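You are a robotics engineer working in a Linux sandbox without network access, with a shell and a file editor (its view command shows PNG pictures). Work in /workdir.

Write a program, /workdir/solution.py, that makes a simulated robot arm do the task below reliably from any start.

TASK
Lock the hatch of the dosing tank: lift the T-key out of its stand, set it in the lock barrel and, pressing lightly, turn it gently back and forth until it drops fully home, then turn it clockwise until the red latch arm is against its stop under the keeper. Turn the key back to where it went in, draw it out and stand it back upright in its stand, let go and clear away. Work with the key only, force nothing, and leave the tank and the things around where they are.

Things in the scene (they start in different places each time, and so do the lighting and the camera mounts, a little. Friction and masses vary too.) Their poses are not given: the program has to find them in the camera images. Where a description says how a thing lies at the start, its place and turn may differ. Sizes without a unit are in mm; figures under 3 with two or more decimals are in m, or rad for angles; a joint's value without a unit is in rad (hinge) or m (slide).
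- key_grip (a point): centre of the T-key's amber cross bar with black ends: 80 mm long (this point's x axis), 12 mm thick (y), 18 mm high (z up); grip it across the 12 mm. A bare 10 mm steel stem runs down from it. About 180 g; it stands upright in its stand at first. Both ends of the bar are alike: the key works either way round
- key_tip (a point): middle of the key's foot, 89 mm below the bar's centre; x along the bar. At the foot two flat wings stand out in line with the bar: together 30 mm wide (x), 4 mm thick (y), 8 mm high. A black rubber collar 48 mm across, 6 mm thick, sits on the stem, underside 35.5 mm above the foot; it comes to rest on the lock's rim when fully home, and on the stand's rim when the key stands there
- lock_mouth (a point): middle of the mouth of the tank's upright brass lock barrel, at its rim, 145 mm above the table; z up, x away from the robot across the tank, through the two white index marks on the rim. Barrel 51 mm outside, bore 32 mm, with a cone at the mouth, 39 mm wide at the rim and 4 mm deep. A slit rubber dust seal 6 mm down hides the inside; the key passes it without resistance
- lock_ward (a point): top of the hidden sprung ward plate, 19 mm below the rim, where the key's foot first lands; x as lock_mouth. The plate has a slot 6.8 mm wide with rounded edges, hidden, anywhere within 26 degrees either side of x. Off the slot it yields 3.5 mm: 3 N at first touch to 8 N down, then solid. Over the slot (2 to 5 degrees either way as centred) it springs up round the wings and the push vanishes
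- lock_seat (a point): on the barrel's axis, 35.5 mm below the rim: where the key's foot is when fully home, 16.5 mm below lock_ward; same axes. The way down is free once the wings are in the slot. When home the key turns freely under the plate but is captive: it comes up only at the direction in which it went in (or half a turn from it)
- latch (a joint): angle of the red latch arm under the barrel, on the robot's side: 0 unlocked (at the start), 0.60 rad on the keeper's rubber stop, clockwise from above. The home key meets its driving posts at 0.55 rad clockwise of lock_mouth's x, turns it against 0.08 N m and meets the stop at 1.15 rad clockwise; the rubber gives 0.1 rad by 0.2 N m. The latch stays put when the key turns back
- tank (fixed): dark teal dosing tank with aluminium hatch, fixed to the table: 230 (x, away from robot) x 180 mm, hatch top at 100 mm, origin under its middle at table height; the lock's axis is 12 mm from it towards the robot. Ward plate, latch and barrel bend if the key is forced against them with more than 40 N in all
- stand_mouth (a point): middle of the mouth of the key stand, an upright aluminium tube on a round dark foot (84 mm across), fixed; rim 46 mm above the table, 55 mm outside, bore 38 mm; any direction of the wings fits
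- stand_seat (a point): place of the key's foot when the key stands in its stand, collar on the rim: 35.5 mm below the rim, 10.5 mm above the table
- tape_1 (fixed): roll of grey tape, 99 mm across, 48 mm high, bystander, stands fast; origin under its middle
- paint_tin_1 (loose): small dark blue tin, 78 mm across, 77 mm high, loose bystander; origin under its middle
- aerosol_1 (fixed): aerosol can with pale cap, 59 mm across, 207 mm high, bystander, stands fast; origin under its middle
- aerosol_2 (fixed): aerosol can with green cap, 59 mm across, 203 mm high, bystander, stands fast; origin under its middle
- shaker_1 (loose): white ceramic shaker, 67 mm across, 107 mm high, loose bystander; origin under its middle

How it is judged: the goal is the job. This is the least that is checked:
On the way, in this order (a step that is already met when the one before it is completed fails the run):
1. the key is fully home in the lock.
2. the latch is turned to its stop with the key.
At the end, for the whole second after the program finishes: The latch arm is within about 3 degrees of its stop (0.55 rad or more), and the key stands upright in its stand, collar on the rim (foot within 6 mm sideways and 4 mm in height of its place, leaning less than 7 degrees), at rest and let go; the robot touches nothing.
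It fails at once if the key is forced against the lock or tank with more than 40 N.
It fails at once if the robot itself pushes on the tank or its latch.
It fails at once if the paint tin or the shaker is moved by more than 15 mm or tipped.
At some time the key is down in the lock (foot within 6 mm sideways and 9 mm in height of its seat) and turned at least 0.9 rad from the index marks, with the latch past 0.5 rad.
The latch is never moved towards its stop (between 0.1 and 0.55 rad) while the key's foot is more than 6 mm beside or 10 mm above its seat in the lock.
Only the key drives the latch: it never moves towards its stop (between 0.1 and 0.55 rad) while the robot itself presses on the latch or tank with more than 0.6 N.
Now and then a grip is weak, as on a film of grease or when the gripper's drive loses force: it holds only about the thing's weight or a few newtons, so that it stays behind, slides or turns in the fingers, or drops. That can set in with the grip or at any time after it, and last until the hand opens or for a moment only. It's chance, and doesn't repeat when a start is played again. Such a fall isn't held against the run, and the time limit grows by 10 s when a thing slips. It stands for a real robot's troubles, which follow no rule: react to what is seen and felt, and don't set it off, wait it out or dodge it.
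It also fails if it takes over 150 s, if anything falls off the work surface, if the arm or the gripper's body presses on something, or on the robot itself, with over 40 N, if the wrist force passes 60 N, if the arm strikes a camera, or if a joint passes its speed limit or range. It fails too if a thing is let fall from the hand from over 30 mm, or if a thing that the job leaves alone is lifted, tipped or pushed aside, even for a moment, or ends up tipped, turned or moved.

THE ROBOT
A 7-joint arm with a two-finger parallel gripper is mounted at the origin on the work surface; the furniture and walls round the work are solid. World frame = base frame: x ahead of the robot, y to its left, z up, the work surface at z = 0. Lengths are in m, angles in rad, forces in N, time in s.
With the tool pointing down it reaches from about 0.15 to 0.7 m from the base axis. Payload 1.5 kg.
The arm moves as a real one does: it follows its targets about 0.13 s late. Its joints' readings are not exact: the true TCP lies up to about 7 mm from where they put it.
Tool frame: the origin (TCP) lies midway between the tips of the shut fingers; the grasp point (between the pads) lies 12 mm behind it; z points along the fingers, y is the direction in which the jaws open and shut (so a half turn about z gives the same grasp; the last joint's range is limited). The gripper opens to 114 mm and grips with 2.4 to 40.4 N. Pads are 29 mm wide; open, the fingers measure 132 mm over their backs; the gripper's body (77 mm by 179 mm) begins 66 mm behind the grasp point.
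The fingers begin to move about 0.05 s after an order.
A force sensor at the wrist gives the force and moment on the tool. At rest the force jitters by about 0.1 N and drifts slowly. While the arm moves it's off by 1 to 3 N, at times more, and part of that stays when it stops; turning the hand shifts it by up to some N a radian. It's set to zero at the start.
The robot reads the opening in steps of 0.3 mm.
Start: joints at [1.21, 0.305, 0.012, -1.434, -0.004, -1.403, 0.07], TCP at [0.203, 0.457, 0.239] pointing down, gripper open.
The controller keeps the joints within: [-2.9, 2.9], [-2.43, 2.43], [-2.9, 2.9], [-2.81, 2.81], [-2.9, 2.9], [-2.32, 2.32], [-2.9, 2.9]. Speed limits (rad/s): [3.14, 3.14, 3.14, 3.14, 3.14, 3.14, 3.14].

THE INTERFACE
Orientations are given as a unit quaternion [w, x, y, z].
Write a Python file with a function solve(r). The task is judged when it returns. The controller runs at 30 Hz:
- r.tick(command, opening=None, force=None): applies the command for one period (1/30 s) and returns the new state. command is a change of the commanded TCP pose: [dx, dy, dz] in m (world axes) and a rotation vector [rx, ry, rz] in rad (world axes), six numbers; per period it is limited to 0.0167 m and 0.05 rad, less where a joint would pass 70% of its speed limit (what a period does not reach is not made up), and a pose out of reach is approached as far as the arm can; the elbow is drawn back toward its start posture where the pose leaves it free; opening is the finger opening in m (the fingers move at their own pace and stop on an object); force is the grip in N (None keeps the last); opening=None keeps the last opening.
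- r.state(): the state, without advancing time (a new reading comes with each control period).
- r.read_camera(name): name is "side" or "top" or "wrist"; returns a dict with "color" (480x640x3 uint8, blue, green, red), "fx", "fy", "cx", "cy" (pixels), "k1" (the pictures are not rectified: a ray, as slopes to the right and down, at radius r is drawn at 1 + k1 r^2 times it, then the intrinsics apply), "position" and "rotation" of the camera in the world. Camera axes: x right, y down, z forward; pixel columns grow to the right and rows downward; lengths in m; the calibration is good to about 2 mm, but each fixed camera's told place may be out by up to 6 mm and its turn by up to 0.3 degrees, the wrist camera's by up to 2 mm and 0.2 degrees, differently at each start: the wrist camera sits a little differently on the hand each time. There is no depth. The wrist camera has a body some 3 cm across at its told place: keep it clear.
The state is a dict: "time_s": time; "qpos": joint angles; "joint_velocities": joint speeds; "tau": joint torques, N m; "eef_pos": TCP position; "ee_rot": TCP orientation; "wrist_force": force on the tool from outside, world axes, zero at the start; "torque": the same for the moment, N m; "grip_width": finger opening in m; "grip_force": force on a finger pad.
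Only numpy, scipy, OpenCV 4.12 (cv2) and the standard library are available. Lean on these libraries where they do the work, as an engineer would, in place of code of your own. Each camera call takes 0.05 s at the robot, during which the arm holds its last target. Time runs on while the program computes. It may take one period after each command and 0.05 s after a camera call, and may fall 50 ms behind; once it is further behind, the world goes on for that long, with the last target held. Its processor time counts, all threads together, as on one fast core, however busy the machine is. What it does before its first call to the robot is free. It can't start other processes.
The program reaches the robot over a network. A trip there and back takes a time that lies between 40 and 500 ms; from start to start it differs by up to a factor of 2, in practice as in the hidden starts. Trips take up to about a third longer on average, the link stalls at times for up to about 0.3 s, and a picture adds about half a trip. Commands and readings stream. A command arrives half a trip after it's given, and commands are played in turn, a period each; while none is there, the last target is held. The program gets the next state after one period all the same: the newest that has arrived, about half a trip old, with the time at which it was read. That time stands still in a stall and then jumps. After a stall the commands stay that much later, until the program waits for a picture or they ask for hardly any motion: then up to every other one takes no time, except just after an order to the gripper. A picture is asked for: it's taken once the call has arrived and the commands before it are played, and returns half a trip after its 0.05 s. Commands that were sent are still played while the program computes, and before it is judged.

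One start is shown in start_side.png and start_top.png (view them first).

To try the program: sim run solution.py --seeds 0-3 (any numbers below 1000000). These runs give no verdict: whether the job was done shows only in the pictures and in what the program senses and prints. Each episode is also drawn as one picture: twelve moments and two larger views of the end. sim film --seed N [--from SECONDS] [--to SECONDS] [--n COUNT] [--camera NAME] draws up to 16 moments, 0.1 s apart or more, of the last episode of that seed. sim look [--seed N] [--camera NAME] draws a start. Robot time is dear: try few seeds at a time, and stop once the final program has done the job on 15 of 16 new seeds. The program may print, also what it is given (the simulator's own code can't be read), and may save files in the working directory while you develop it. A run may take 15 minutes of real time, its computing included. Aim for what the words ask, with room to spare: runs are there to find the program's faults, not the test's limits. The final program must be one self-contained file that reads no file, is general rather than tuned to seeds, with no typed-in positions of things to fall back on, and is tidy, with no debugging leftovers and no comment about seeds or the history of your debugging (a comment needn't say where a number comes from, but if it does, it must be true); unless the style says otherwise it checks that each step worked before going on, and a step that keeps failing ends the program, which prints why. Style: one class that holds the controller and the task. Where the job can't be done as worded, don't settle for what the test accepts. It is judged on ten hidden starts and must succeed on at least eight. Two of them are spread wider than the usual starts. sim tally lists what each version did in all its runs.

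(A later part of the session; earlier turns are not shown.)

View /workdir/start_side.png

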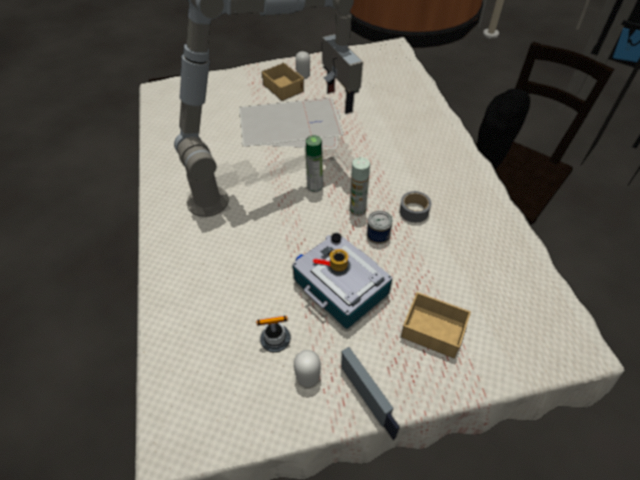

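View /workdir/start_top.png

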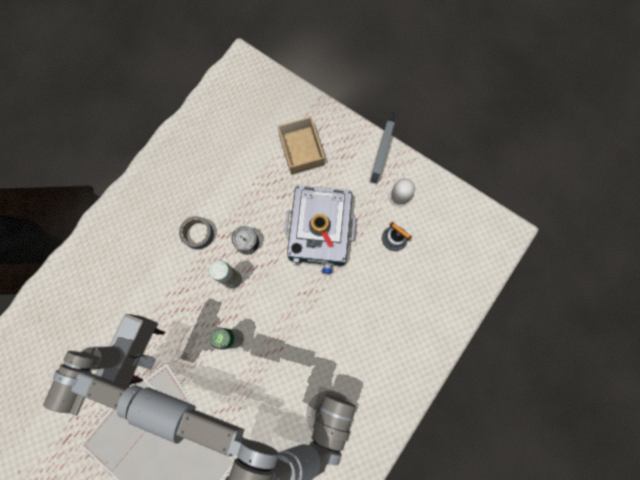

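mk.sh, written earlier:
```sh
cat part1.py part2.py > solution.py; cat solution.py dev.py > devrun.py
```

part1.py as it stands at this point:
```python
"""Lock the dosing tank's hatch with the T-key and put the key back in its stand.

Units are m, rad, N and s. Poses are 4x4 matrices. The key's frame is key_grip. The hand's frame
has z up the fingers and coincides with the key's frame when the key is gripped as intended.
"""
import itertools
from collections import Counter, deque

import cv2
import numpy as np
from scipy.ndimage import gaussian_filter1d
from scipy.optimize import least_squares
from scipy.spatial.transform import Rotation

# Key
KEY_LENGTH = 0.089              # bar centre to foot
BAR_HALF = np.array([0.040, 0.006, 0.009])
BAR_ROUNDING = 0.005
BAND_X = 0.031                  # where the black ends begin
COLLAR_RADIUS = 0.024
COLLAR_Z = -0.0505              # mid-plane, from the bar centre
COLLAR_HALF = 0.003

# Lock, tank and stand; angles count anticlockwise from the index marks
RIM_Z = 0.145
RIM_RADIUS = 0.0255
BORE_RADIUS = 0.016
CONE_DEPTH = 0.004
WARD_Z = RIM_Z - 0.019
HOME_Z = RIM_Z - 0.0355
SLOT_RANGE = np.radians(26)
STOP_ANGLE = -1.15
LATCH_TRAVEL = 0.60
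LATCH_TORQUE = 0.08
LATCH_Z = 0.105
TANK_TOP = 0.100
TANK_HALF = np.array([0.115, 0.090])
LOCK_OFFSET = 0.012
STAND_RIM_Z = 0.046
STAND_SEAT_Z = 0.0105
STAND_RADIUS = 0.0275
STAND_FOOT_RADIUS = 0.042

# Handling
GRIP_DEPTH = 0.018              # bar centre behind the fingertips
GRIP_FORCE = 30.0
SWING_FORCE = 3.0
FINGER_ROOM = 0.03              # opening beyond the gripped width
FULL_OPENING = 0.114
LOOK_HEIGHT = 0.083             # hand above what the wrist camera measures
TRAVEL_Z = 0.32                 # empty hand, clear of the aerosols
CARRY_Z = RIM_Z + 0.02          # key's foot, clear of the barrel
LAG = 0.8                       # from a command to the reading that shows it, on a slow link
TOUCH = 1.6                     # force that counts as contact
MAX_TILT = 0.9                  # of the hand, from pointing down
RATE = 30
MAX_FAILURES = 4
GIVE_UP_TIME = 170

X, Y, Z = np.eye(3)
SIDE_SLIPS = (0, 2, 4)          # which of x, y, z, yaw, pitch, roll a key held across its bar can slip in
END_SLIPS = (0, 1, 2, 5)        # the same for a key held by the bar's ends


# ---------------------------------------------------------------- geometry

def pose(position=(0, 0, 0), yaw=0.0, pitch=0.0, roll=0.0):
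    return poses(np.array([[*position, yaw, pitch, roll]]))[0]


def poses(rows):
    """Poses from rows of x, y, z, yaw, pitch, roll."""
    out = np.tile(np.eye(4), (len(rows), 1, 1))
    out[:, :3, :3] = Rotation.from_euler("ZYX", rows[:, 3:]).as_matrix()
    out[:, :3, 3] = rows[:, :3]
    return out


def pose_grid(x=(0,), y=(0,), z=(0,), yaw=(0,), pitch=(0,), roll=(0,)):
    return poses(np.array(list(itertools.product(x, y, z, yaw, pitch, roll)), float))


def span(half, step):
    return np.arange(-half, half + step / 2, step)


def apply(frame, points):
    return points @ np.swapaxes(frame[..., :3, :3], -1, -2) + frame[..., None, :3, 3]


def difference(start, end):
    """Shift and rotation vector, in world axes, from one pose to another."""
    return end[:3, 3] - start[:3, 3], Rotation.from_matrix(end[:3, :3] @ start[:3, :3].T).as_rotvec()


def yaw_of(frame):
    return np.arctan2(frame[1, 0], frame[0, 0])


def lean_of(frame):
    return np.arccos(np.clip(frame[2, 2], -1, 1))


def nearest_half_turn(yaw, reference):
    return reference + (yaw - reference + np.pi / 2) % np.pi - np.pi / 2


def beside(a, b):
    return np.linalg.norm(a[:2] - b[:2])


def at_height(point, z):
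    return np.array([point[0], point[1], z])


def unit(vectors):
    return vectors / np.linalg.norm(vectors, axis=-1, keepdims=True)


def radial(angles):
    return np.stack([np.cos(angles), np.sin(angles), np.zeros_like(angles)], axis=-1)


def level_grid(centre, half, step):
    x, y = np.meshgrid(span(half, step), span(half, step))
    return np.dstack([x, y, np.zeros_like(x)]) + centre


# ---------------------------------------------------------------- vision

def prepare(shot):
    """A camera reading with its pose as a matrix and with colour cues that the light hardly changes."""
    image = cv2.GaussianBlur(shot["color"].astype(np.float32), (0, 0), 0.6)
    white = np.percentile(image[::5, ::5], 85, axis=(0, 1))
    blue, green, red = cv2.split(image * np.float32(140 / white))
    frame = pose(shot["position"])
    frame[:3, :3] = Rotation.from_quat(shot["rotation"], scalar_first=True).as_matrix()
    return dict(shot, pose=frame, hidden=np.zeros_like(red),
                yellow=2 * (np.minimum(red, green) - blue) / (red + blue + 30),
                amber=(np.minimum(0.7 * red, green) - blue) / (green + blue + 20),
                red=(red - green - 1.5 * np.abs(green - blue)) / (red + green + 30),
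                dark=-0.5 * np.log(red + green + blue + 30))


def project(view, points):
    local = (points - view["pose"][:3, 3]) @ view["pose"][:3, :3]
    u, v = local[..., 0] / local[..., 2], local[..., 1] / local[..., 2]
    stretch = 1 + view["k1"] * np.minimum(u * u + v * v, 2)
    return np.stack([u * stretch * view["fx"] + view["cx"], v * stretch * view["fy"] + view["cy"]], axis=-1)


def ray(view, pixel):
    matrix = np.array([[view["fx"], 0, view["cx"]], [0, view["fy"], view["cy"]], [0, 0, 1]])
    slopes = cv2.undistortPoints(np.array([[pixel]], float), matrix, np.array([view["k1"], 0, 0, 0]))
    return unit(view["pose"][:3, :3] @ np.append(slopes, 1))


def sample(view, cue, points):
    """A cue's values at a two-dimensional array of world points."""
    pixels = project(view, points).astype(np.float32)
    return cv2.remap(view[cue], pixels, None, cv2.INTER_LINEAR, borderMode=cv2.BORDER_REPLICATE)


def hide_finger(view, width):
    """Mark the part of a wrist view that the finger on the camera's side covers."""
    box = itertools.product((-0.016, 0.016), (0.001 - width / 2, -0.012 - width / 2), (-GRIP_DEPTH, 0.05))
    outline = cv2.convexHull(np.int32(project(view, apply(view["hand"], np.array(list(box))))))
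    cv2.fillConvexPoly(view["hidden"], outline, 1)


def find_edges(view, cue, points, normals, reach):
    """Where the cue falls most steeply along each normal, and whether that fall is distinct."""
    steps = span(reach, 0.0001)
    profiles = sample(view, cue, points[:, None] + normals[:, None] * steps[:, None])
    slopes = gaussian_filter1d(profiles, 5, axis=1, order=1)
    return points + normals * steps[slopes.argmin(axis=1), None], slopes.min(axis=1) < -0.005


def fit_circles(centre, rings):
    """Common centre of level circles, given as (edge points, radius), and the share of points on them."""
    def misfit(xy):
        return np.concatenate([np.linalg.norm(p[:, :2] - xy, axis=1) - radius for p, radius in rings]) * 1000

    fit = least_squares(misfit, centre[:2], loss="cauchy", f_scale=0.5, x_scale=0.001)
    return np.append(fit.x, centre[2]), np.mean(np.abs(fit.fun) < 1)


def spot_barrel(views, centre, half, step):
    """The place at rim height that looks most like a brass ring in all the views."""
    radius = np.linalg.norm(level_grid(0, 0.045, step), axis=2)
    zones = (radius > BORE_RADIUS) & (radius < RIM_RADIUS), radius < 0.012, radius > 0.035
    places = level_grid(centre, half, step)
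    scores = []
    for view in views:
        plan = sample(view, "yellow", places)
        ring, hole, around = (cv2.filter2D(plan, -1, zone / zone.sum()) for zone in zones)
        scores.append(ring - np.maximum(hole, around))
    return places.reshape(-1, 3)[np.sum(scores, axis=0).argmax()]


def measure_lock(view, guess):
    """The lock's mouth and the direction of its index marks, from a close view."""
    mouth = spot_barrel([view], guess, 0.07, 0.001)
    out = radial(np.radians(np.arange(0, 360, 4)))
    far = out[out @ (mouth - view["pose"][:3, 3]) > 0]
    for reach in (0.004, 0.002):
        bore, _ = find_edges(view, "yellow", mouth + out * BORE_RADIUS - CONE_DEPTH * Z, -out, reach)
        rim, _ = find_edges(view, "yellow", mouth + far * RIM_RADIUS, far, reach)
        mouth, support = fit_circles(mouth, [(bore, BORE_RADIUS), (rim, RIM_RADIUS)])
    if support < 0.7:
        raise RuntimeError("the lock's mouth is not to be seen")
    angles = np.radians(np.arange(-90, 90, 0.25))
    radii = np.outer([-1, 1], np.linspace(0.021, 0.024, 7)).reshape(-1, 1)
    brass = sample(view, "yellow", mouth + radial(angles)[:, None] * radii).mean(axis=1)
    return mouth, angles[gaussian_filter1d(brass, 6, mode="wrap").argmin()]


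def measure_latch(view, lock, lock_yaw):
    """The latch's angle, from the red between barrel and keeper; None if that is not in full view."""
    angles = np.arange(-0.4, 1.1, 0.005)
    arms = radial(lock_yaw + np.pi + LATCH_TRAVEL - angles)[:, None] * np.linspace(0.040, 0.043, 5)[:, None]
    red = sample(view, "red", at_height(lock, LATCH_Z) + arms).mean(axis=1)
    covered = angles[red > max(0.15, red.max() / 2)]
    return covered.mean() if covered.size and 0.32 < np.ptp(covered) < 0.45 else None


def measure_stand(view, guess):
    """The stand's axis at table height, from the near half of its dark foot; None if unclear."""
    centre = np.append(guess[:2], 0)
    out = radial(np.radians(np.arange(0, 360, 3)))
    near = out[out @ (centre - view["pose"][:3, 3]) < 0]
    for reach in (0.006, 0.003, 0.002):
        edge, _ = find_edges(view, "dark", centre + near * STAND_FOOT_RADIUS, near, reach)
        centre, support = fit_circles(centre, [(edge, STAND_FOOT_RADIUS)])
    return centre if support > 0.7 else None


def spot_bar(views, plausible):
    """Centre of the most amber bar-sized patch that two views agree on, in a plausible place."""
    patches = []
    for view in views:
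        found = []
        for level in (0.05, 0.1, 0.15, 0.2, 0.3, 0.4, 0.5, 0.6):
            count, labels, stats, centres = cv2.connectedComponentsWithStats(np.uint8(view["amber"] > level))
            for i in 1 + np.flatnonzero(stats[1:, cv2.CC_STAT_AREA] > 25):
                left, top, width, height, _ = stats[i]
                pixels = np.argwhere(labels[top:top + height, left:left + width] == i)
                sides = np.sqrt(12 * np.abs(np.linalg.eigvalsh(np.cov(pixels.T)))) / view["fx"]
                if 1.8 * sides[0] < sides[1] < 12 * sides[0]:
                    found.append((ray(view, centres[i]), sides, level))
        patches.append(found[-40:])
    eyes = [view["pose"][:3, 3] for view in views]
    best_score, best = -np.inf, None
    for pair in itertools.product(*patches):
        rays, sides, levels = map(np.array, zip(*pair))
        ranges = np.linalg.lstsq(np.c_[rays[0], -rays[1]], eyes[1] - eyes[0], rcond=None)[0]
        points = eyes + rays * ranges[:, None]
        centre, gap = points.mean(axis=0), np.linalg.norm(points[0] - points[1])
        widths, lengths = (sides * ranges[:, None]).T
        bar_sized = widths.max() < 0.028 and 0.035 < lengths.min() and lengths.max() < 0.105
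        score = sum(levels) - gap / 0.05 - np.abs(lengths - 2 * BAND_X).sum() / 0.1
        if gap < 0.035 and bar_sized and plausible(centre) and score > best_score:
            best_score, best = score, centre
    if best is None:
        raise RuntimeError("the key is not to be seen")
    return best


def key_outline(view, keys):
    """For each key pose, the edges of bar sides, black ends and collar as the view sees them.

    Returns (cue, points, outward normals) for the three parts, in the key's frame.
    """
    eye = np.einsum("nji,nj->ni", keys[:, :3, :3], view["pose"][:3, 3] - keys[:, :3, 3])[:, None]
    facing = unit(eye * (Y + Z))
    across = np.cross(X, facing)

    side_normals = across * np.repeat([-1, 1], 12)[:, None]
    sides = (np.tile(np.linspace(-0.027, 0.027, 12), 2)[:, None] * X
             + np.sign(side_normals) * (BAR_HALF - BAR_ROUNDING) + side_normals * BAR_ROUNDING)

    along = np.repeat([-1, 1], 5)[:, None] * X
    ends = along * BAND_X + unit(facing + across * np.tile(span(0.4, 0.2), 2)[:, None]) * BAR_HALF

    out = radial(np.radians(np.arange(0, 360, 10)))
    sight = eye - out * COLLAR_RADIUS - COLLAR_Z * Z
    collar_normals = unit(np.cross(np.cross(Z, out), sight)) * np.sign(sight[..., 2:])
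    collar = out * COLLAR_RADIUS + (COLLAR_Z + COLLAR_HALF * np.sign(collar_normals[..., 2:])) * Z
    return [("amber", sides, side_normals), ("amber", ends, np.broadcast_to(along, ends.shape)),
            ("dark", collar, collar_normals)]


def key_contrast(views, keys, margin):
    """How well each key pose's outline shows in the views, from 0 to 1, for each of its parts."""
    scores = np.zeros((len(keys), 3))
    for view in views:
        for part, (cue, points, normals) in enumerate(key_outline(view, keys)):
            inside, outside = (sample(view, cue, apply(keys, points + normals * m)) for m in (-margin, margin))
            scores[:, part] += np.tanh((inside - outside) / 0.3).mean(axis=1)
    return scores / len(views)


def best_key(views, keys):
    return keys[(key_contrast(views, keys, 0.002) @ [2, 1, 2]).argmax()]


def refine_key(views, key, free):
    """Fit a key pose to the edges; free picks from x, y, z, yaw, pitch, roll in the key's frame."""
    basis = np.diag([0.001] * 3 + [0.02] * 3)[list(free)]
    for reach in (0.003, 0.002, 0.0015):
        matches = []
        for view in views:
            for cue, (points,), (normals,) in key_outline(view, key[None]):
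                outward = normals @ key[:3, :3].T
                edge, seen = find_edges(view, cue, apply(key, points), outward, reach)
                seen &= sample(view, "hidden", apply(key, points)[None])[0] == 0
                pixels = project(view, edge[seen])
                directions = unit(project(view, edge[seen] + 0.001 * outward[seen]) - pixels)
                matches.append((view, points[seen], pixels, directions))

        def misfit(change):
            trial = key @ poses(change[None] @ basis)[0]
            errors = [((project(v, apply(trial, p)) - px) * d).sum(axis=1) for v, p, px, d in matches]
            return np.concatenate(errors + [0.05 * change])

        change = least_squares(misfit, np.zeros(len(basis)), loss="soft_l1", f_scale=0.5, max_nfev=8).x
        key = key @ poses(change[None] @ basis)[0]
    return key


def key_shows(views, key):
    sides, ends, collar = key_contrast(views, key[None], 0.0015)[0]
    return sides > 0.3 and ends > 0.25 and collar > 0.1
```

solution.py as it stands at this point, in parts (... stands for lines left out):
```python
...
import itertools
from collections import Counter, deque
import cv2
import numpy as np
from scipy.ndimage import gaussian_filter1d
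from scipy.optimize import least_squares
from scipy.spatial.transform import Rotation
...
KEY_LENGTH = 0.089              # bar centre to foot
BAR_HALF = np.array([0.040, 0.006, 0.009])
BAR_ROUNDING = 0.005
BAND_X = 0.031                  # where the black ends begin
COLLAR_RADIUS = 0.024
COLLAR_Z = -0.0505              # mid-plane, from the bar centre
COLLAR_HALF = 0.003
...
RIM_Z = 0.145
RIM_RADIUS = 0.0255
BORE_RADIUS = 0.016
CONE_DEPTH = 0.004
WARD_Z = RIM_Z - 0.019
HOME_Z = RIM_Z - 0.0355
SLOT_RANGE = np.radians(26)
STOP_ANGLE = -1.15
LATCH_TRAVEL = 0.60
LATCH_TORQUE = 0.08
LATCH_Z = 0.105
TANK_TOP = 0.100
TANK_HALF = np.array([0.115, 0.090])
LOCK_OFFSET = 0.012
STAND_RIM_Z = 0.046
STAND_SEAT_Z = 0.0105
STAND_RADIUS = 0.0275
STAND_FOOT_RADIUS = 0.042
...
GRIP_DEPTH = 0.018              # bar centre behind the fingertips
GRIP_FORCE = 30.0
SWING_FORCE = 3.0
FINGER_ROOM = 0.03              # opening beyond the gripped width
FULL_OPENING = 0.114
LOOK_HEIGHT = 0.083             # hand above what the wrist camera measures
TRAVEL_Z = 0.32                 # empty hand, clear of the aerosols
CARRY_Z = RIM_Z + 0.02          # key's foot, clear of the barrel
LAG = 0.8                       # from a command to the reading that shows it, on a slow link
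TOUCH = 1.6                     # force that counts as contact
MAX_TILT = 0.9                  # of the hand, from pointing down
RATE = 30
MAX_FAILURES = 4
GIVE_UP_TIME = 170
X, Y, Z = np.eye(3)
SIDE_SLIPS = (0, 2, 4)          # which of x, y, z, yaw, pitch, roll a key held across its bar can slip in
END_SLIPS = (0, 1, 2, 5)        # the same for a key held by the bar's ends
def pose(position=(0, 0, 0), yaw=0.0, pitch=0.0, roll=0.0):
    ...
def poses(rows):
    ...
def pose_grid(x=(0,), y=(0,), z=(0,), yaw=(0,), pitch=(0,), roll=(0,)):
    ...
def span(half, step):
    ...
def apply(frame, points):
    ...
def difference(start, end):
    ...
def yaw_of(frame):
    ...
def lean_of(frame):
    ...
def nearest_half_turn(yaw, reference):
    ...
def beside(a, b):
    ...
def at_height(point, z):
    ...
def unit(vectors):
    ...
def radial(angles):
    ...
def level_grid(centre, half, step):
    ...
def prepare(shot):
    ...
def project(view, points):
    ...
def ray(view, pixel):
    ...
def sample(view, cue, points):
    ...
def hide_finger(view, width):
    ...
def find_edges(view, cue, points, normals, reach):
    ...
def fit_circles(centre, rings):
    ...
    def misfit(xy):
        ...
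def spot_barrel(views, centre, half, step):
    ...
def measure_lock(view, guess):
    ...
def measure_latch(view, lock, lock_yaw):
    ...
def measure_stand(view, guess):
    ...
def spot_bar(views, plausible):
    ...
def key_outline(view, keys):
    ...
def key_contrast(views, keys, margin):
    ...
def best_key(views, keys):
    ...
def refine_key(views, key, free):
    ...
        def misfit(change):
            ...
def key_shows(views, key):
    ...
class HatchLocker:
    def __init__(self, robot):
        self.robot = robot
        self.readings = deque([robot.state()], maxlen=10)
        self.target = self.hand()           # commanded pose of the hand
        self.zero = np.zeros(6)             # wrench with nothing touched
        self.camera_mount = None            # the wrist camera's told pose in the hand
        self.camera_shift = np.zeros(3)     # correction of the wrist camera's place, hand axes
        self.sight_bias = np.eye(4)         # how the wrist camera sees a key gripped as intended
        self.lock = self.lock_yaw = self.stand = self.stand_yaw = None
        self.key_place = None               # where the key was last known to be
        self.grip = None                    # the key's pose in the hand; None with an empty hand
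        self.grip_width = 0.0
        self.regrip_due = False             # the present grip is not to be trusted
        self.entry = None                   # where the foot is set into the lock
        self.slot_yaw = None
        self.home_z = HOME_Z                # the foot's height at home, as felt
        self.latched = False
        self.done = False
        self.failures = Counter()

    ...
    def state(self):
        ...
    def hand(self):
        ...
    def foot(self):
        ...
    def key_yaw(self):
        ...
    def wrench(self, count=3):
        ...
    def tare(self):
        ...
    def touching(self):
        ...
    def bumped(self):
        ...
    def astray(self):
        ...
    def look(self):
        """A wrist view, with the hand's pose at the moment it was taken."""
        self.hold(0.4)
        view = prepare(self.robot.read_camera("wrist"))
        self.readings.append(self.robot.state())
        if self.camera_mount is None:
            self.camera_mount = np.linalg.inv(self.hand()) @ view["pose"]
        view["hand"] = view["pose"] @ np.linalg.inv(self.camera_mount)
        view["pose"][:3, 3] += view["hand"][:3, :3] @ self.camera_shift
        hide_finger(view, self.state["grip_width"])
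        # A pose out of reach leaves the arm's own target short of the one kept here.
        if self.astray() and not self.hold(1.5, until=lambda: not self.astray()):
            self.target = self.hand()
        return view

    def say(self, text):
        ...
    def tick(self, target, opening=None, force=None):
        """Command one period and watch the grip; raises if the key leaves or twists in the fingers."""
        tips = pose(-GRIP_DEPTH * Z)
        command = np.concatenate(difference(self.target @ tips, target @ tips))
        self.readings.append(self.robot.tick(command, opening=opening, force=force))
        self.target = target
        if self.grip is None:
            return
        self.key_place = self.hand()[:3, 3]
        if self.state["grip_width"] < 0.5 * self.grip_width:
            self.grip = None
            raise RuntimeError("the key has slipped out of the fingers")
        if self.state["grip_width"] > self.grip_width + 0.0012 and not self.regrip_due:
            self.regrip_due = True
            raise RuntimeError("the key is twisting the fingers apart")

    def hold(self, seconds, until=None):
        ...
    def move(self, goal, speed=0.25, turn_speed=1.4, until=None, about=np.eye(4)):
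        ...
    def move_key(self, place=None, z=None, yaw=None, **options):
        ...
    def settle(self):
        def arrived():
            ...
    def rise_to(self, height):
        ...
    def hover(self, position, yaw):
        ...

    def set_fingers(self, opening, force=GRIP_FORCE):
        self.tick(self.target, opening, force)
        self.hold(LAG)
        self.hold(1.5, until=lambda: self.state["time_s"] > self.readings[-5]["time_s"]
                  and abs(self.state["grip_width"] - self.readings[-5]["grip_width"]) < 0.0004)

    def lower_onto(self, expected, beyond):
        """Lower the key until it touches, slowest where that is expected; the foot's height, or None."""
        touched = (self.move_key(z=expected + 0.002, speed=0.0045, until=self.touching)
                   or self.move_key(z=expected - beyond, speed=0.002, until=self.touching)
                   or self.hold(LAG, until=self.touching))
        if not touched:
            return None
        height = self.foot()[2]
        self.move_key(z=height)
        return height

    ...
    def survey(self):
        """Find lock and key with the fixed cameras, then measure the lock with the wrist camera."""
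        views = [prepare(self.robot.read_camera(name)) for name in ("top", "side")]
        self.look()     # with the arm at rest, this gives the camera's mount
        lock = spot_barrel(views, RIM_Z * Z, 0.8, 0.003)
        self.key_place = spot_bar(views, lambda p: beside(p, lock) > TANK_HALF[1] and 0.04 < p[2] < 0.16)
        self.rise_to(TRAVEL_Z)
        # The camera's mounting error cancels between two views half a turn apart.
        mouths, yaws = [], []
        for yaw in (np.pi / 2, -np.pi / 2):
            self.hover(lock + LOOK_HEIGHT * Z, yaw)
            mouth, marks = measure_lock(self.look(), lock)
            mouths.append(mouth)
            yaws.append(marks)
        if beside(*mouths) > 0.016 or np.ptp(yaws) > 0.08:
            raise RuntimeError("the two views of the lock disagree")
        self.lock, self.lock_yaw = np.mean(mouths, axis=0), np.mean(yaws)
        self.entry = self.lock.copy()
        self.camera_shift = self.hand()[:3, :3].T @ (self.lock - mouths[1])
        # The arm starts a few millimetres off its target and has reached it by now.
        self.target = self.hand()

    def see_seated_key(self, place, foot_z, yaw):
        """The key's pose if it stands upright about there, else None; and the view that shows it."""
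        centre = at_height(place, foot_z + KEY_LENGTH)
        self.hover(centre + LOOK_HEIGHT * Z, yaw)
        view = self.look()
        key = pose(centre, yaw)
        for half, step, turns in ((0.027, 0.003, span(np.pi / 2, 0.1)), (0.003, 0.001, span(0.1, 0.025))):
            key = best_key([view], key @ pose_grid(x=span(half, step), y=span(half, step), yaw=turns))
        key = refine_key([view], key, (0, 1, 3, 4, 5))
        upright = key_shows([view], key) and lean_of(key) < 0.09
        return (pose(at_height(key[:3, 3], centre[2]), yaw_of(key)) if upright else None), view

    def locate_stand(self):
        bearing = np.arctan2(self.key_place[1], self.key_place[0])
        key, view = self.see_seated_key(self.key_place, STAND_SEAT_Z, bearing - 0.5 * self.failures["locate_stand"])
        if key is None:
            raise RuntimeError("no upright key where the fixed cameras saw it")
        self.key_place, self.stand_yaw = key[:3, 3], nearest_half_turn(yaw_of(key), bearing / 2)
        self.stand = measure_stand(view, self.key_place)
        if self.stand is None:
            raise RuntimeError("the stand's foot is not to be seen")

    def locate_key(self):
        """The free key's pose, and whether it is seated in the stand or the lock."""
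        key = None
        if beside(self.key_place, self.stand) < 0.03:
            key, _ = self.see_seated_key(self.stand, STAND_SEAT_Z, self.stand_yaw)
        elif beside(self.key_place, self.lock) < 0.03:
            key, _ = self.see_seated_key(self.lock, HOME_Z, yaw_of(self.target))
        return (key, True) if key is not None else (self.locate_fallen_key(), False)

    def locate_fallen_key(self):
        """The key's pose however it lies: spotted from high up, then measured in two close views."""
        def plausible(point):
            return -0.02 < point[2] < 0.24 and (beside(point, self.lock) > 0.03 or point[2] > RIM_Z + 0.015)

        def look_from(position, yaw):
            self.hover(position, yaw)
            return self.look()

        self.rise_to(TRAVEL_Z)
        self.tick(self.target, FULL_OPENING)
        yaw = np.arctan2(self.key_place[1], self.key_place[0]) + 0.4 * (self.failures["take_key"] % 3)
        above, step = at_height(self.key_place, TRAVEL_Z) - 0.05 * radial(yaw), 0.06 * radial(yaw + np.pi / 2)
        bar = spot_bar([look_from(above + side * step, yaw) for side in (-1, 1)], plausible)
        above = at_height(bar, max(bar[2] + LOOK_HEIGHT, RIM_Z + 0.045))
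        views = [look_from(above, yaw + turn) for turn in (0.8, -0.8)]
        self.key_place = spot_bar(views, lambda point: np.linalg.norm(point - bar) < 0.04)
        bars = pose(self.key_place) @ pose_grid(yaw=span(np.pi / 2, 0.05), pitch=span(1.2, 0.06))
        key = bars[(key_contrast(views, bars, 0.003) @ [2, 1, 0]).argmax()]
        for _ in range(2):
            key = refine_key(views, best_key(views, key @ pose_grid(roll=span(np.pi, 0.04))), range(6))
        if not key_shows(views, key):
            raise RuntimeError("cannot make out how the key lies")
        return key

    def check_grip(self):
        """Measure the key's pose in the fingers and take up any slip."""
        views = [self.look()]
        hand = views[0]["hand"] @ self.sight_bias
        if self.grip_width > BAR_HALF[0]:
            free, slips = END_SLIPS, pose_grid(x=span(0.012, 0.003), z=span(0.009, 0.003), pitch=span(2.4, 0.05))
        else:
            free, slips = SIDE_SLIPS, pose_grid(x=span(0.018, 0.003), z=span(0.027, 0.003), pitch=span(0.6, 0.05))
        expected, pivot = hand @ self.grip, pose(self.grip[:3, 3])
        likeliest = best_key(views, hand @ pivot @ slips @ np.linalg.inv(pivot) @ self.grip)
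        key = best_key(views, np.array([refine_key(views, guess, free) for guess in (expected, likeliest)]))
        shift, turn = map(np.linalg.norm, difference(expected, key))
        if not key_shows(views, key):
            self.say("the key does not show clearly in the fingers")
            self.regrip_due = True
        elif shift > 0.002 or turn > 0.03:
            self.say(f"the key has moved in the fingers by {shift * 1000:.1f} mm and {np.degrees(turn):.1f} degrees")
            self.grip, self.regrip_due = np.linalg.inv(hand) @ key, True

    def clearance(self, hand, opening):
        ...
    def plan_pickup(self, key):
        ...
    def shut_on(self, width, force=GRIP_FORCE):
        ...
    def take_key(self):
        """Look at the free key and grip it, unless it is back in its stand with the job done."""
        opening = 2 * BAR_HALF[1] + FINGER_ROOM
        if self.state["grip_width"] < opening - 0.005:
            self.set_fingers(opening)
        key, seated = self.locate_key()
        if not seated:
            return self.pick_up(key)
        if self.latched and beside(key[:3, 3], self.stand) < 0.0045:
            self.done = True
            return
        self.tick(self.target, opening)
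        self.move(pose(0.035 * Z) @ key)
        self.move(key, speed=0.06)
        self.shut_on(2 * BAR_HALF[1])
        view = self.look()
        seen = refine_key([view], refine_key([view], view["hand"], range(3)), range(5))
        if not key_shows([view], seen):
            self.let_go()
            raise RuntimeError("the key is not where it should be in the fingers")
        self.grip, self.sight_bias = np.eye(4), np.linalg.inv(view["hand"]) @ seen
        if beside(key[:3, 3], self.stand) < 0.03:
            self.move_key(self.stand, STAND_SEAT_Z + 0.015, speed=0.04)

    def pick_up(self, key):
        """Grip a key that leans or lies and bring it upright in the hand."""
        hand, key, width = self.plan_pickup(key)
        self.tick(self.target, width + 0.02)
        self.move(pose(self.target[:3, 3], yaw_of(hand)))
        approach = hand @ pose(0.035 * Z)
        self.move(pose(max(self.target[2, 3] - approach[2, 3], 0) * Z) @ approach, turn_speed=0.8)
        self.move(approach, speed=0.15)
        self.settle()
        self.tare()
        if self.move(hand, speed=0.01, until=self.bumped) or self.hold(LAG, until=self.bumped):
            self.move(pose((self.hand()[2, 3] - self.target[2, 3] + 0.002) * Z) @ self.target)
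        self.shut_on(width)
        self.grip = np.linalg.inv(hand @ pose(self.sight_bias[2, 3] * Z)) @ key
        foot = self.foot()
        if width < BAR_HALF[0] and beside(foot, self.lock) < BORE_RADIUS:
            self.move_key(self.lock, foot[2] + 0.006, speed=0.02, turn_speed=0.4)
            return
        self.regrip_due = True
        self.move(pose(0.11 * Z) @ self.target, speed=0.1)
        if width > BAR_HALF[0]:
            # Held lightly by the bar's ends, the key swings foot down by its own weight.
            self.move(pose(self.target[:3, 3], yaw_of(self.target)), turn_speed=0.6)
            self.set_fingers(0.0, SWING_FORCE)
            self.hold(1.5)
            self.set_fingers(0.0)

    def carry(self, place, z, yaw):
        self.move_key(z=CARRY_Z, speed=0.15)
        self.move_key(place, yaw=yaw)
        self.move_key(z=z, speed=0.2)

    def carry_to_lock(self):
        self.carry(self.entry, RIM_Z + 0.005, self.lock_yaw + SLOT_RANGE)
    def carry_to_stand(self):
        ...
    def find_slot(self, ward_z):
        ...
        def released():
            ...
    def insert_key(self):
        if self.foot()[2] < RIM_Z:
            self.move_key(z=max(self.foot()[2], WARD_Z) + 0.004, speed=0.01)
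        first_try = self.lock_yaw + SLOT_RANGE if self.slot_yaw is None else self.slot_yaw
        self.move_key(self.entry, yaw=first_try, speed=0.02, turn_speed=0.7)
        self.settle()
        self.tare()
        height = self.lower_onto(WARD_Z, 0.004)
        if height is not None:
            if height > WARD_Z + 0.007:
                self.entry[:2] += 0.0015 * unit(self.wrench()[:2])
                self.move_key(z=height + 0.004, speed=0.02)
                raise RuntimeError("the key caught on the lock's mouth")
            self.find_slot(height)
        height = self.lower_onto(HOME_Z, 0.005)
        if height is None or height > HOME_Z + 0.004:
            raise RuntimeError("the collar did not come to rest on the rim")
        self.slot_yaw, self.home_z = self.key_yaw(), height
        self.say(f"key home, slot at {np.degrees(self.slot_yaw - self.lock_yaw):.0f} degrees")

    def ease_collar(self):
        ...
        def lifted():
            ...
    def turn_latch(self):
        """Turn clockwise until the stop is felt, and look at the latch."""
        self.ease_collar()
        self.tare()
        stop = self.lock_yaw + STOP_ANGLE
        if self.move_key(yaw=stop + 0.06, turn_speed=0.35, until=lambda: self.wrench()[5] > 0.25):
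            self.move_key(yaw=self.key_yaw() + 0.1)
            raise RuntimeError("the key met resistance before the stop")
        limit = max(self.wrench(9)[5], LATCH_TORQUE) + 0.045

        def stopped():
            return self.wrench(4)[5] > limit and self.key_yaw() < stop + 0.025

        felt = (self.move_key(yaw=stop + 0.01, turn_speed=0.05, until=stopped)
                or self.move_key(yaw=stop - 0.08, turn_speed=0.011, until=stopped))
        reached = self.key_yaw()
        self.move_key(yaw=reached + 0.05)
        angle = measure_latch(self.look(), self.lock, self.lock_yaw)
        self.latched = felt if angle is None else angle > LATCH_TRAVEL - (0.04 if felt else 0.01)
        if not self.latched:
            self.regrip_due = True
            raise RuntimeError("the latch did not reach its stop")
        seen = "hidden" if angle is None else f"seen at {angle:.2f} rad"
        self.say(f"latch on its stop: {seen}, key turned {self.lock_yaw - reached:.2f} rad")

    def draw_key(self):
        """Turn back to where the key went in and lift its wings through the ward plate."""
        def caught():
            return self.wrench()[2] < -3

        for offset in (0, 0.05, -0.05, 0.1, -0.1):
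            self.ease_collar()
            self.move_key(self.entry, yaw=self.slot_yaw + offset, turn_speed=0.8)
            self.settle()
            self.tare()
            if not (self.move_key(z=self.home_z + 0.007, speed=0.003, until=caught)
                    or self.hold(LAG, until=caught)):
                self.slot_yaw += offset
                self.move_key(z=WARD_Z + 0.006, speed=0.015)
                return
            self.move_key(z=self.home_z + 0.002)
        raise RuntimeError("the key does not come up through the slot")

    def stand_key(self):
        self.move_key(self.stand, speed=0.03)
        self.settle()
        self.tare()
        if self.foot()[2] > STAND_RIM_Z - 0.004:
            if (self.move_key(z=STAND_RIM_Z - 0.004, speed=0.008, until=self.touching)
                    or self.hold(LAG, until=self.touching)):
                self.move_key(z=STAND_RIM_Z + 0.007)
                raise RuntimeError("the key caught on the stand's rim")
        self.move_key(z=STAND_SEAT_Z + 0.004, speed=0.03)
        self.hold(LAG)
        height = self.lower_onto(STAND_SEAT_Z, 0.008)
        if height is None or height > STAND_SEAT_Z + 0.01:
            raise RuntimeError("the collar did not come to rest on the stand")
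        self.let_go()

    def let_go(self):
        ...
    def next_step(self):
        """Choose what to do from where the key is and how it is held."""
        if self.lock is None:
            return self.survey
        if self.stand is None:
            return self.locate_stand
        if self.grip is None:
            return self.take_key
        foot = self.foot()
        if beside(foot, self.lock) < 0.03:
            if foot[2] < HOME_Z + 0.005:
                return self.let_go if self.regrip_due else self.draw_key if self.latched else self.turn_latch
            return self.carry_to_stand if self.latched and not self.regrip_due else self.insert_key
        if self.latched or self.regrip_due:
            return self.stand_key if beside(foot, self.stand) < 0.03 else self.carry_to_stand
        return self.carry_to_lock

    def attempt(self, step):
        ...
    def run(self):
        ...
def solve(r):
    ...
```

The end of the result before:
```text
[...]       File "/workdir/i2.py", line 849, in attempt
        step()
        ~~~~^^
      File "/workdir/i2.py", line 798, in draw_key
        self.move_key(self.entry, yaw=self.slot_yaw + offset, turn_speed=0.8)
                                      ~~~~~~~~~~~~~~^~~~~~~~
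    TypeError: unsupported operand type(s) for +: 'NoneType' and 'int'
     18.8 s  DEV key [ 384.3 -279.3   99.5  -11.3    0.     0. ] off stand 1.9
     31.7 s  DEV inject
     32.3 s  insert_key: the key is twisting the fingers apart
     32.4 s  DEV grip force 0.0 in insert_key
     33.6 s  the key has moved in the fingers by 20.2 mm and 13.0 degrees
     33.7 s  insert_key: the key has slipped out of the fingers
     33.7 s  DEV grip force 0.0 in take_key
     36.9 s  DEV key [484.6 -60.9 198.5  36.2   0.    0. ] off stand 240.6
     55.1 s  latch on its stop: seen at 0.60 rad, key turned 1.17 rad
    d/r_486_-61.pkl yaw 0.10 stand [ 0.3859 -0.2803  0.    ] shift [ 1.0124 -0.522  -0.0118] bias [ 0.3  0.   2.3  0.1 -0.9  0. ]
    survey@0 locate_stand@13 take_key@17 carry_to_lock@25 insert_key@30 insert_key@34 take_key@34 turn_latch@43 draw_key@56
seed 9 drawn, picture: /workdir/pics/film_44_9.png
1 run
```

```bash
cd /workdir; cat > ed.py <<'E'
import re
class Ed:
    def __init__(s,f): s.f=f; s.s=open(f).read()
    def sub(s,name,new):
        m=re.search(r'    def %s\(.*?(?=\n    def |\n    # ----|\n    @|\n\ndef )'%name,s.s,re.S); s.s=s.s[:m.start()]+new.strip('\n')+'\n'+s.s[m.end():]; s.save()
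    def rep(s,a,b):
        assert a in s.s,a; s.s=s.s.replace(a,b); s.save()
    def save(s): open(s.f,'w').write(s.s)
a=Ed('part1.py'); b=Ed('part2.py')
E
python3 - <<'E'
from ed import *
a.rep("SWING_FORCE = 3.0","SWING_FORCE = 4.5")
b.rep("        self.grip = None                    #","        self.view = None                    # the wrist view, while the arm has not moved since\n        self.grip = None                    #")
b.rep("        self.target = target\n","        self.target, self.view = target, None\n")
b.rep("            self.target = self.hand()\n        return view","            self.target = self.hand()\n        self.view = view\n        return view")
b.rep("views = [self.look()]","views = [self.view or self.look()]")
b.rep("def lower_onto(self, expected, beyond):","def lower_onto(self, expected, beyond, speed=0.005):")
b.rep("speed=0.0045, until","speed=speed, until")
b.rep("self.lower_onto(HOME_Z, 0.005)","self.lower_onto(HOME_Z, 0.005, speed=0.007)")
b.sub('locate_stand','''
    def take_from_stand(self):
        bearing = np.arctan2(self.key_place[1], self.key_place[0])
        key, view = self.see_seated_key(self.key_place, STAND_SEAT_Z, bearing - 0.4 * self.failures["take_from_stand"])
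        if key is None:
            raise RuntimeError("no upright key where the fixed cameras saw it")
        self.key_place, self.stand_yaw = key[:3, 3], nearest_half_turn(yaw_of(key), bearing / 2)
        self.stand = measure_stand(view, self.key_place)
        if self.stand is None:
            raise RuntimeError("the stand's foot is not to be seen")
        self.grip_seated(pose(self.key_place, self.stand_yaw))
''')
m=re.search(r'    def take_from_stand\(.*?(?=\n    def )',b.s,re.S); tfs=m.group(0); b.rep(tfs+'\n','')
b.rep("return self.locate_stand","return self.take_from_stand")
b.rep("return self.take_key","return self.retake_key"); b.rep('failures["take_key"]','failures["retake_key"]')
b.sub('locate_key','''
    def locate_key(self):
        """The free key's pose, and whether it is seated in the stand or the lock."""
        seats = [(at_height(self.stand, STAND_SEAT_Z), self.stand_yaw), (at_height(self.lock, HOME_Z), self.lock_yaw - 0.35)]
        for seat, yaw in seats:
            if beside(self.key_place, seat) < 0.03:
                key, _ = self.see_seated_key(seat, seat[2], yaw)
                if key is not None:
                    return key, True
        key = self.locate_fallen_key()
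        for seat, yaw in seats:
            if lean_of(key) < 0.09 and beside(key[:3, 3], seat) < 0.012 and abs(key[2, 3] - KEY_LENGTH - seat[2]) < 0.01:
                return pose(at_height(key[:3, 3], seat[2] + KEY_LENGTH), nearest_half_turn(yaw_of(key), yaw)), True
        return key, False
''')
b.rep('''        seats = [(at_height(self.stand, STAND_SEAT_Z), self.stand_yaw), (at_height(self.lock, HOME_Z), self.lock_yaw - 0.35)]''','''        seats = [(at_height(self.stand, STAND_SEAT_Z + KEY_LENGTH), self.stand_yaw),
                 (at_height(self.lock, HOME_Z + KEY_LENGTH), self.lock_yaw + (SLOT_RANGE + STOP_ANGLE) / 2)]''')
b.rep("self.see_seated_key(seat, seat[2], yaw)","self.see_seated_key(seat, yaw)")
b.rep("abs(key[2, 3] - KEY_LENGTH - seat[2])","abs(key[2, 3] - seat[2])"); b.rep("seat[2] + KEY_LENGTH), nearest","seat[2]), nearest")
b.rep("def see_seated_key(self, place, foot_z, yaw)","def see_seated_key(self, centre, yaw)"); b.rep("        centre = at_height(place, foot_z + KEY_LENGTH)\n","")
b.rep('''self.see_seated_key(self.key_place, STAND_SEAT_Z, bearing - 0.4''','''self.see_seated_key(at_height(self.key_place, STAND_SEAT_Z + KEY_LENGTH),
                                        bearing - 0.4''')
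b.sub('take_key','''
    def grip_seated(self, key):
        """Grip the upright key across its bar; in the stand, also lift it a little to try the grip."""
        self.tick(self.target, BAR_OPENING)
        self.move(pose(0.035 * Z) @ key)
        self.move(key, speed=0.06)
        self.shut_on(2 * BAR_HALF[1])
        view = self.look()
        seen = refine_key([view], refine_key([view], view["hand"], range(3)), range(5))
        if not key_shows([view], seen):
            self.let_go()
            raise RuntimeError("the key is not where it should be in the fingers")
        self.grip, self.sight_bias = np.eye(4), np.linalg.inv(view["hand"]) @ seen
        if beside(key[:3, 3], self.stand) < 0.03:
            self.move_key(self.stand, STAND_SEAT_Z + 0.015, speed=0.04)
        elif self.slot_yaw is None:
            self.slot_yaw = yaw_of(key)

'''+tfs+'''
    def retake_key(self):
        """Look at the free key and grip it, unless it is back in its stand with the job done."""
        if self.state["grip_width"] < BAR_OPENING - 0.005:
            self.set_fingers(BAR_OPENING)
        key, seated = self.locate_key()
        if not seated:
            self.pick_up(key)
        elif self.latched and beside(key[:3, 3], self.stand) < 0.0045:
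            self.done = True
        else:
            self.grip_seated(key)
''')
a.rep("FULL_OPENING =","BAR_OPENING = 2 * BAR_HALF[1] + FINGER_ROOM\nFULL_OPENING =")
b.rep("approach = hand @ pose(0.035 * Z)","approach = hand @ pose(0.025 * Z)")
i=b.s.index("        self.shut_on(width)\n"); j=b.s.index("\n    def carry(")
b.rep(b.s[i:j],'''        # Lifted slowly and lightly by the bar's ends, a lying key swings foot down by its own weight.
        by_ends = width > BAR_HALF[0]
        self.shut_on(width, SWING_FORCE if by_ends else GRIP_FORCE)
        self.grip = np.linalg.inv(hand @ pose(self.sight_bias[2, 3] * Z)) @ key
        foot = self.foot()
        if not by_ends and beside(foot, self.lock) < BORE_RADIUS:
            self.move_key(self.lock, foot[2] + 0.006, speed=0.02, turn_speed=0.4)
            return
        self.regrip_due = True
        self.move(pose(self.target[:3, 3] + (KEY_LENGTH + 0.02) * Z, yaw_of(self.target)), speed=0.07, turn_speed=0.5)
        self.hold(0.5)
        self.tick(self.target, 0.0, GRIP_FORCE)
''')
b.sub('find_slot','''
    def feel_for_slot(self, limits):
        """Bearing lightly on the ward plate, turn to each limit in turn until its push vanishes."""
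        self.hold(LAG)
        push = self.wrench(6)[2]

        def released():
            return self.wrench()[2] * np.sign(push) < max(0.4 * abs(push), 1.0)

        for limit in limits:
            direction = np.sign(limit - self.key_yaw())
            if self.move_key(yaw=limit, turn_speed=0.13, until=released) or self.hold(LAG, until=released):
                self.slot_yaw = self.key_yaw() + direction * 0.04
                self.move_key(yaw=self.slot_yaw, turn_speed=0.3)
                return
        # A key that is off centre across its wings cannot pass: try to either side next.
        side = (-1) ** (self.failures["insert_key"] + self.failures["draw_key"])
        self.entry = self.lock + side * 0.0015 * radial(self.lock_yaw + np.pi / 2)
        raise RuntimeError("the slot was not found")
''')
b.rep("            self.find_slot(height)\n","            self.move_key(z=height - 0.0015)\n            self.feel_for_slot(self.lock_yaw + SWEEP)\n")
a.rep("STOP_ANGLE =","SWEEP = np.array([-1, 1]) * (SLOT_RANGE + 0.06)\nPOSTS_ANGLE = -0.55\nSTOP_ANGLE =")
b.rep('''        if self.move_key(yaw=stop + 0.06, turn_speed=0.35, until=lambda: self.wrench()[5] > 0.25):
            self.move_key(yaw=self.key_yaw() + 0.1)
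            raise RuntimeError("the key met resistance before the stop")
''','''        for yaw, speed in ((min(self.lock_yaw + POSTS_ANGLE + 0.08, self.key_yaw()), 0.6), (stop + 0.05, 0.35)):
            if self.move_key(yaw=yaw, turn_speed=speed, until=lambda: self.wrench()[5] > 0.25):
                self.move_key(yaw=self.key_yaw() + 0.1)
                raise RuntimeError("the key met resistance before the stop")
''')
b.sub('draw_key','''
    def draw_key(self):
        """Turn back to where the key went in and lift its wings through the ward plate."""
        def caught():
            return self.wrench()[2] < -3

        self.ease_collar()
        self.move_key(self.entry, yaw=self.slot_yaw, turn_speed=0.9)
        self.settle()
        self.tare()
        for _ in range(2):
            if not (self.move_key(z=self.home_z + 0.0075, speed=0.003, until=caught) or self.hold(LAG, until=caught)):
                self.move_key(z=WARD_Z + 0.006, speed=0.02)
                return
            self.move_key(z=self.foot()[2] + 0.0005)
            self.feel_for_slot([self.slot_yaw + 0.12, *(self.lock_yaw + SWEEP)])
        raise RuntimeError("the key does not come up through the slot")
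''')
b.rep("        self.move_key(z=STAND_SEAT_Z + 0.004, speed=0.03)\n        self.hold(LAG)\n","        self.move_key(z=STAND_SEAT_Z + 0.004, speed=0.04)\n        self.settle()\n")
b.rep("        self.rise_to(TRAVEL_Z)\n        self.say(\"the hatch","        self.rise_to(TRAVEL_Z)\n        self.say(\"the hatch")
E
sh mk.sh; sim run devrun.py --seeds 10-17
```

```text
seed 10: stopped at 11.98 s: the program stopped with an error, or used up its computing time (11.98 s, 0.12 s of it while the program computed)
  peaks (forces smoothed over 0.04 s; joint_speed as a share of its limit): {'wrist_N': 1.24, 'joint_speed': 0.42}
  printed:
    Traceback (most recent call last):
      File "/workdir/devrun.py", line 885, in solve
        try: d.run()
             ~~~~~^^
      File "/workdir/devrun.py", line 854, in run
        if not (self.attempt(self.next_step()) and (self.grip is None or self.attempt(self.check_grip))):
                             ~~~~~~~~~~~~~~^^
      File "/workdir/devrun.py", line 882, in next_step
        st=super().next_step(); s.tag=st.__name__; s.t0=len(s.log); s.trace.append('%s@%.0f'%(s.tag,s.state['time_s'])); return st
      File "/workdir/devrun.py", line 831, in next_step
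        return self.take_from_stand
               ^^^^^^^^^^^^^^^^^^^^
    AttributeError: 'Dev' object has no attribute 'take_from_stand'
    d/r_495_-7.pkl yaw -0.15 stand None shift [ 1.9128 -2.7857 -0.0269] bias [0. 0. 0. 0. 0. 0.]
    survey@0
seed 11: stopped at 12.94 s: the program stopped with an error, or used up its computing time (12.94 s, 0.12 s of it while the program computed)
  peaks (forces smoothed over 0.04 s; joint_speed as a share of its limit): {'wrist_N': 1.25, 'joint_speed': 0.42}
  printed:
    Traceback (most recent call last):
      File "/workdir/devrun.py", line 885, in solve
        try: d.run()
             ~~~~~^^
      File "/workdir/devrun.py", line 854, in run
        if not (self.attempt(self.next_step()) and (self.grip is None or self.attempt(self.check_grip))):
                             ~~~~~~~~~~~~~~^^
      File "/workdir/devrun.py", line 882, in next_step
        st=super().next_step(); s.tag=st.__name__; s.t0=len(s.log); s.trace.append('%s@%.0f'%(s.tag,s.state['time_s'])); return st
      File "/workdir/devrun.py", line 831, in next_step
        return self.take_from_stand
               ^^^^^^^^^^^^^^^^^^^^
    AttributeError: 'Dev' object has no attribute 'take_from_stand'
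    d/r_571_-50.pkl yaw -0.20 stand None shift [ 2.6256 -0.5093 -0.0275] bias [0. 0. 0. 0. 0. 0.]
    survey@0
seed 12: stopped at 12.70 s: the program stopped with an error, or used up its computing time (12.7 s, 0.11 s of it while the program computed)
  peaks (forces smoothed over 0.04 s; joint_speed as a share of its limit): {'wrist_N': 1.23, 'joint_speed': 0.42}
  printed:
    Traceback (most recent call last):
      File "/workdir/devrun.py", line 885, in solve
        try: d.run()
             ~~~~~^^
      File "/workdir/devrun.py", line 854, in run
        if not (self.attempt(self.next_step()) and (self.grip is None or self.attempt(self.check_grip))):
                             ~~~~~~~~~~~~~~^^
      File "/workdir/devrun.py", line 882, in next_step
        st=super().next_step(); s.tag=st.__name__; s.t0=len(s.log); s.trace.append('%s@%.0f'%(s.tag,s.state['time_s'])); return st
      File "/workdir/devrun.py", line 831, in next_step
        return self.take_from_stand
               ^^^^^^^^^^^^^^^^^^^^
    AttributeError: 'Dev' object has no attribute 'take_from_stand'
    d/r_495_-31.pkl yaw -0.14 stand None shift [ 1.0396 -1.8064 -0.0166] bias [0. 0. 0. 0. 0. 0.]
    survey@0
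seed 13: stopped at 13.42 s: the program stopped with an error, or used up its computing time (13.42 s, 0.11 s of it while the program computed)
  peaks (forces smoothed over 0.04 s; joint_speed as a share of its limit): {'wrist_N': 1.4, 'joint_speed': 0.42}
  printed:
    Traceback (most recent call last):
      File "/workdir/devrun.py", line 885, in solve
        try: d.run()
             ~~~~~^^
      File "/workdir/devrun.py", line 854, in run
        if not (self.attempt(self.next_step()) and (self.grip is None or self.attempt(self.check_grip))):
                             ~~~~~~~~~~~~~~^^
      File "/workdir/devrun.py", line 882, in next_step
        st=super().next_step(); s.tag=st.__name__; s.t0=len(s.log); s.trace.append('%s@%.0f'%(s.tag,s.state['time_s'])); return st
      File "/workdir/devrun.py", line 831, in next_step
        return self.take_from_stand
               ^^^^^^^^^^^^^^^^^^^^
    AttributeError: 'Dev' object has no attribute 'take_from_stand'
    d/r_568_-49.pkl yaw -0.10 stand None shift [ 1.4859 -0.2266 -0.0153] bias [0. 0. 0. 0. 0. 0.]
    survey@0
seed 14: stopped at 12.72 s: the program stopped with an error, or used up its computing time (12.72 s, 0.12 s of it while the program computed)
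  peaks (forces smoothed over 0.04 s; joint_speed as a share of its limit): {'wrist_N': 1.31, 'joint_speed': 0.42}
  printed:
    Traceback (most recent call last):
      File "/workdir/devrun.py", line 885, in solve
        try: d.run()
             ~~~~~^^
      File "/workdir/devrun.py", line 854, in run
        if not (self.attempt(self.next_step()) and (self.grip is None or self.attempt(self.check_grip))):
                             ~~~~~~~~~~~~~~^^
      File "/workdir/devrun.py", line 882, in next_step
        st=super().next_step(); s.tag=st.__name__; s.t0=len(s.log); s.trace.append('%s@%.0f'%(s.tag,s.state['time_s'])); return st
      File "/workdir/devrun.py", line 831, in next_step
        return self.take_from_stand
               ^^^^^^^^^^^^^^^^^^^^
    AttributeError: 'Dev' object has no attribute 'take_from_stand'
    d/r_492_86.pkl yaw 0.14 stand None shift [ 2.099  -1.0365 -0.0234] bias [0. 0. 0. 0. 0. 0.]
    survey@0
seed 15: stopped at 13.49 s: the program stopped with an error, or used up its computing time (13.49 s, 0.11 s of it while the program computed)
  peaks (forces smoothed over 0.04 s; joint_speed as a share of its limit): {'wrist_N': 1.22, 'joint_speed': 0.42}
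  printed:
    Traceback (most recent call last):
      File "/workdir/devrun.py", line 885, in solve
        try: d.run()
             ~~~~~^^
      File "/workdir/devrun.py", line 854, in run
        if not (self.attempt(self.next_step()) and (self.grip is None or self.attempt(self.check_grip))):
                             ~~~~~~~~~~~~~~^^
      File "/workdir/devrun.py", line 882, in next_step
        st=super().next_step(); s.tag=st.__name__; s.t0=len(s.log); s.trace.append('%s@%.0f'%(s.tag,s.state['time_s'])); return st
      File "/workdir/devrun.py", line 831, in next_step
        return self.take_from_stand
               ^^^^^^^^^^^^^^^^^^^^
    AttributeError: 'Dev' object has no attribute 'take_from_stand'
    d/r_506_-31.pkl yaw -0.19 stand None shift [ 1.6397 -3.4677 -0.0294] bias [0. 0. 0. 0. 0. 0.]
    survey@0
seed 16: stopped at 12.56 s: the program stopped with an error, or used up its computing time (12.56 s, 0.1 s of it while the program computed)
  peaks (forces smoothed over 0.04 s; joint_speed as a share of its limit): {'wrist_N': 1.23, 'joint_speed': 0.42}
  printed:
    Traceback (most recent call last):
      File "/workdir/devrun.py", line 885, in solve
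        try: d.run()
             ~~~~~^^
      File "/workdir/devrun.py", line 854, in run
        if not (self.attempt(self.next_step()) and (self.grip is None or self.attempt(self.check_grip))):
                             ~~~~~~~~~~~~~~^^
      File "/workdir/devrun.py", line 882, in next_step
        st=super().next_step(); s.tag=st.__name__; s.t0=len(s.log); s.trace.append('%s@%.0f'%(s.tag,s.state['time_s'])); return st
      File "/workdir/devrun.py", line 831, in next_step
        return self.take_from_stand
               ^^^^^^^^^^^^^^^^^^^^
    AttributeError: 'Dev' object has no attribute 'take_from_stand'
    d/r_585_-15.pkl yaw -0.07 stand None shift [ 2.9316 -1.7125 -0.0356] bias [0. 0. 0. 0. 0. 0.]
    survey@0
seed 17: stopped at 12.58 s: the program stopped with an error, or used up its computing time (12.58 s, 0.12 s of it while the program computed)
  peaks (forces smoothed over 0.04 s; joint_speed as a share of its limit): {'wrist_N': 1.27, 'joint_speed': 0.42}
  printed:
    Traceback (most recent call last):
      File "/workdir/devrun.py", line 885, in solve
        try: d.run()
             ~~~~~^^
      File "/workdir/devrun.py", line 854, in run
        if not (self.attempt(self.next_step()) and (self.grip is None or self.attempt(self.check_grip))):
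                             ~~~~~~~~~~~~~~^^
      File "/workdir/devrun.py", line 882, in next_step
        st=super().next_step(); s.tag=st.__name__; s.t0=len(s.log); s.trace.append('%s@%.0f'%(s.tag,s.state['time_s'])); return st
      File "/workdir/devrun.py", line 831, in next_step
        return self.take_from_stand
               ^^^^^^^^^^^^^^^^^^^^
    AttributeError: 'Dev' object has no attribute 'take_from_stand'
    d/r_509_37.pkl yaw -0.06 stand None shift [ 0.4469 -1.6277 -0.0102] bias [0. 0. 0. 0. 0. 0.]
    survey@0
seed 10 drawn, picture: /workdir/pics/film_52_10.png
seed 11 drawn, picture: /workdir/pics/film_52_11.png
seed 12 drawn, picture: /workdir/pics/film_52_12.png
seed 13 drawn, picture: /workdir/pics/film_52_13.png
seed 14 drawn, picture: /workdir/pics/film_52_14.png
seed 15 drawn, picture: /workdir/pics/film_52_15.png
seed 16 drawn, picture: /workdir/pics/film_52_16.png
seed 17 drawn, picture: /workdir/pics/film_52_17.png
8 run
Traceback (most recent call last):
  File "<stdin>", line 45, in <module>
  File "/workdir/ed.py", line 7, in rep
    assert a in s.s,a; s.s=s.s.replace(a,b); s.save()
           ^^^^^^^^
AssertionError: self.see_seated_key(self.key_place, STAND_SEAT_Z, bearing - 0.4
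```

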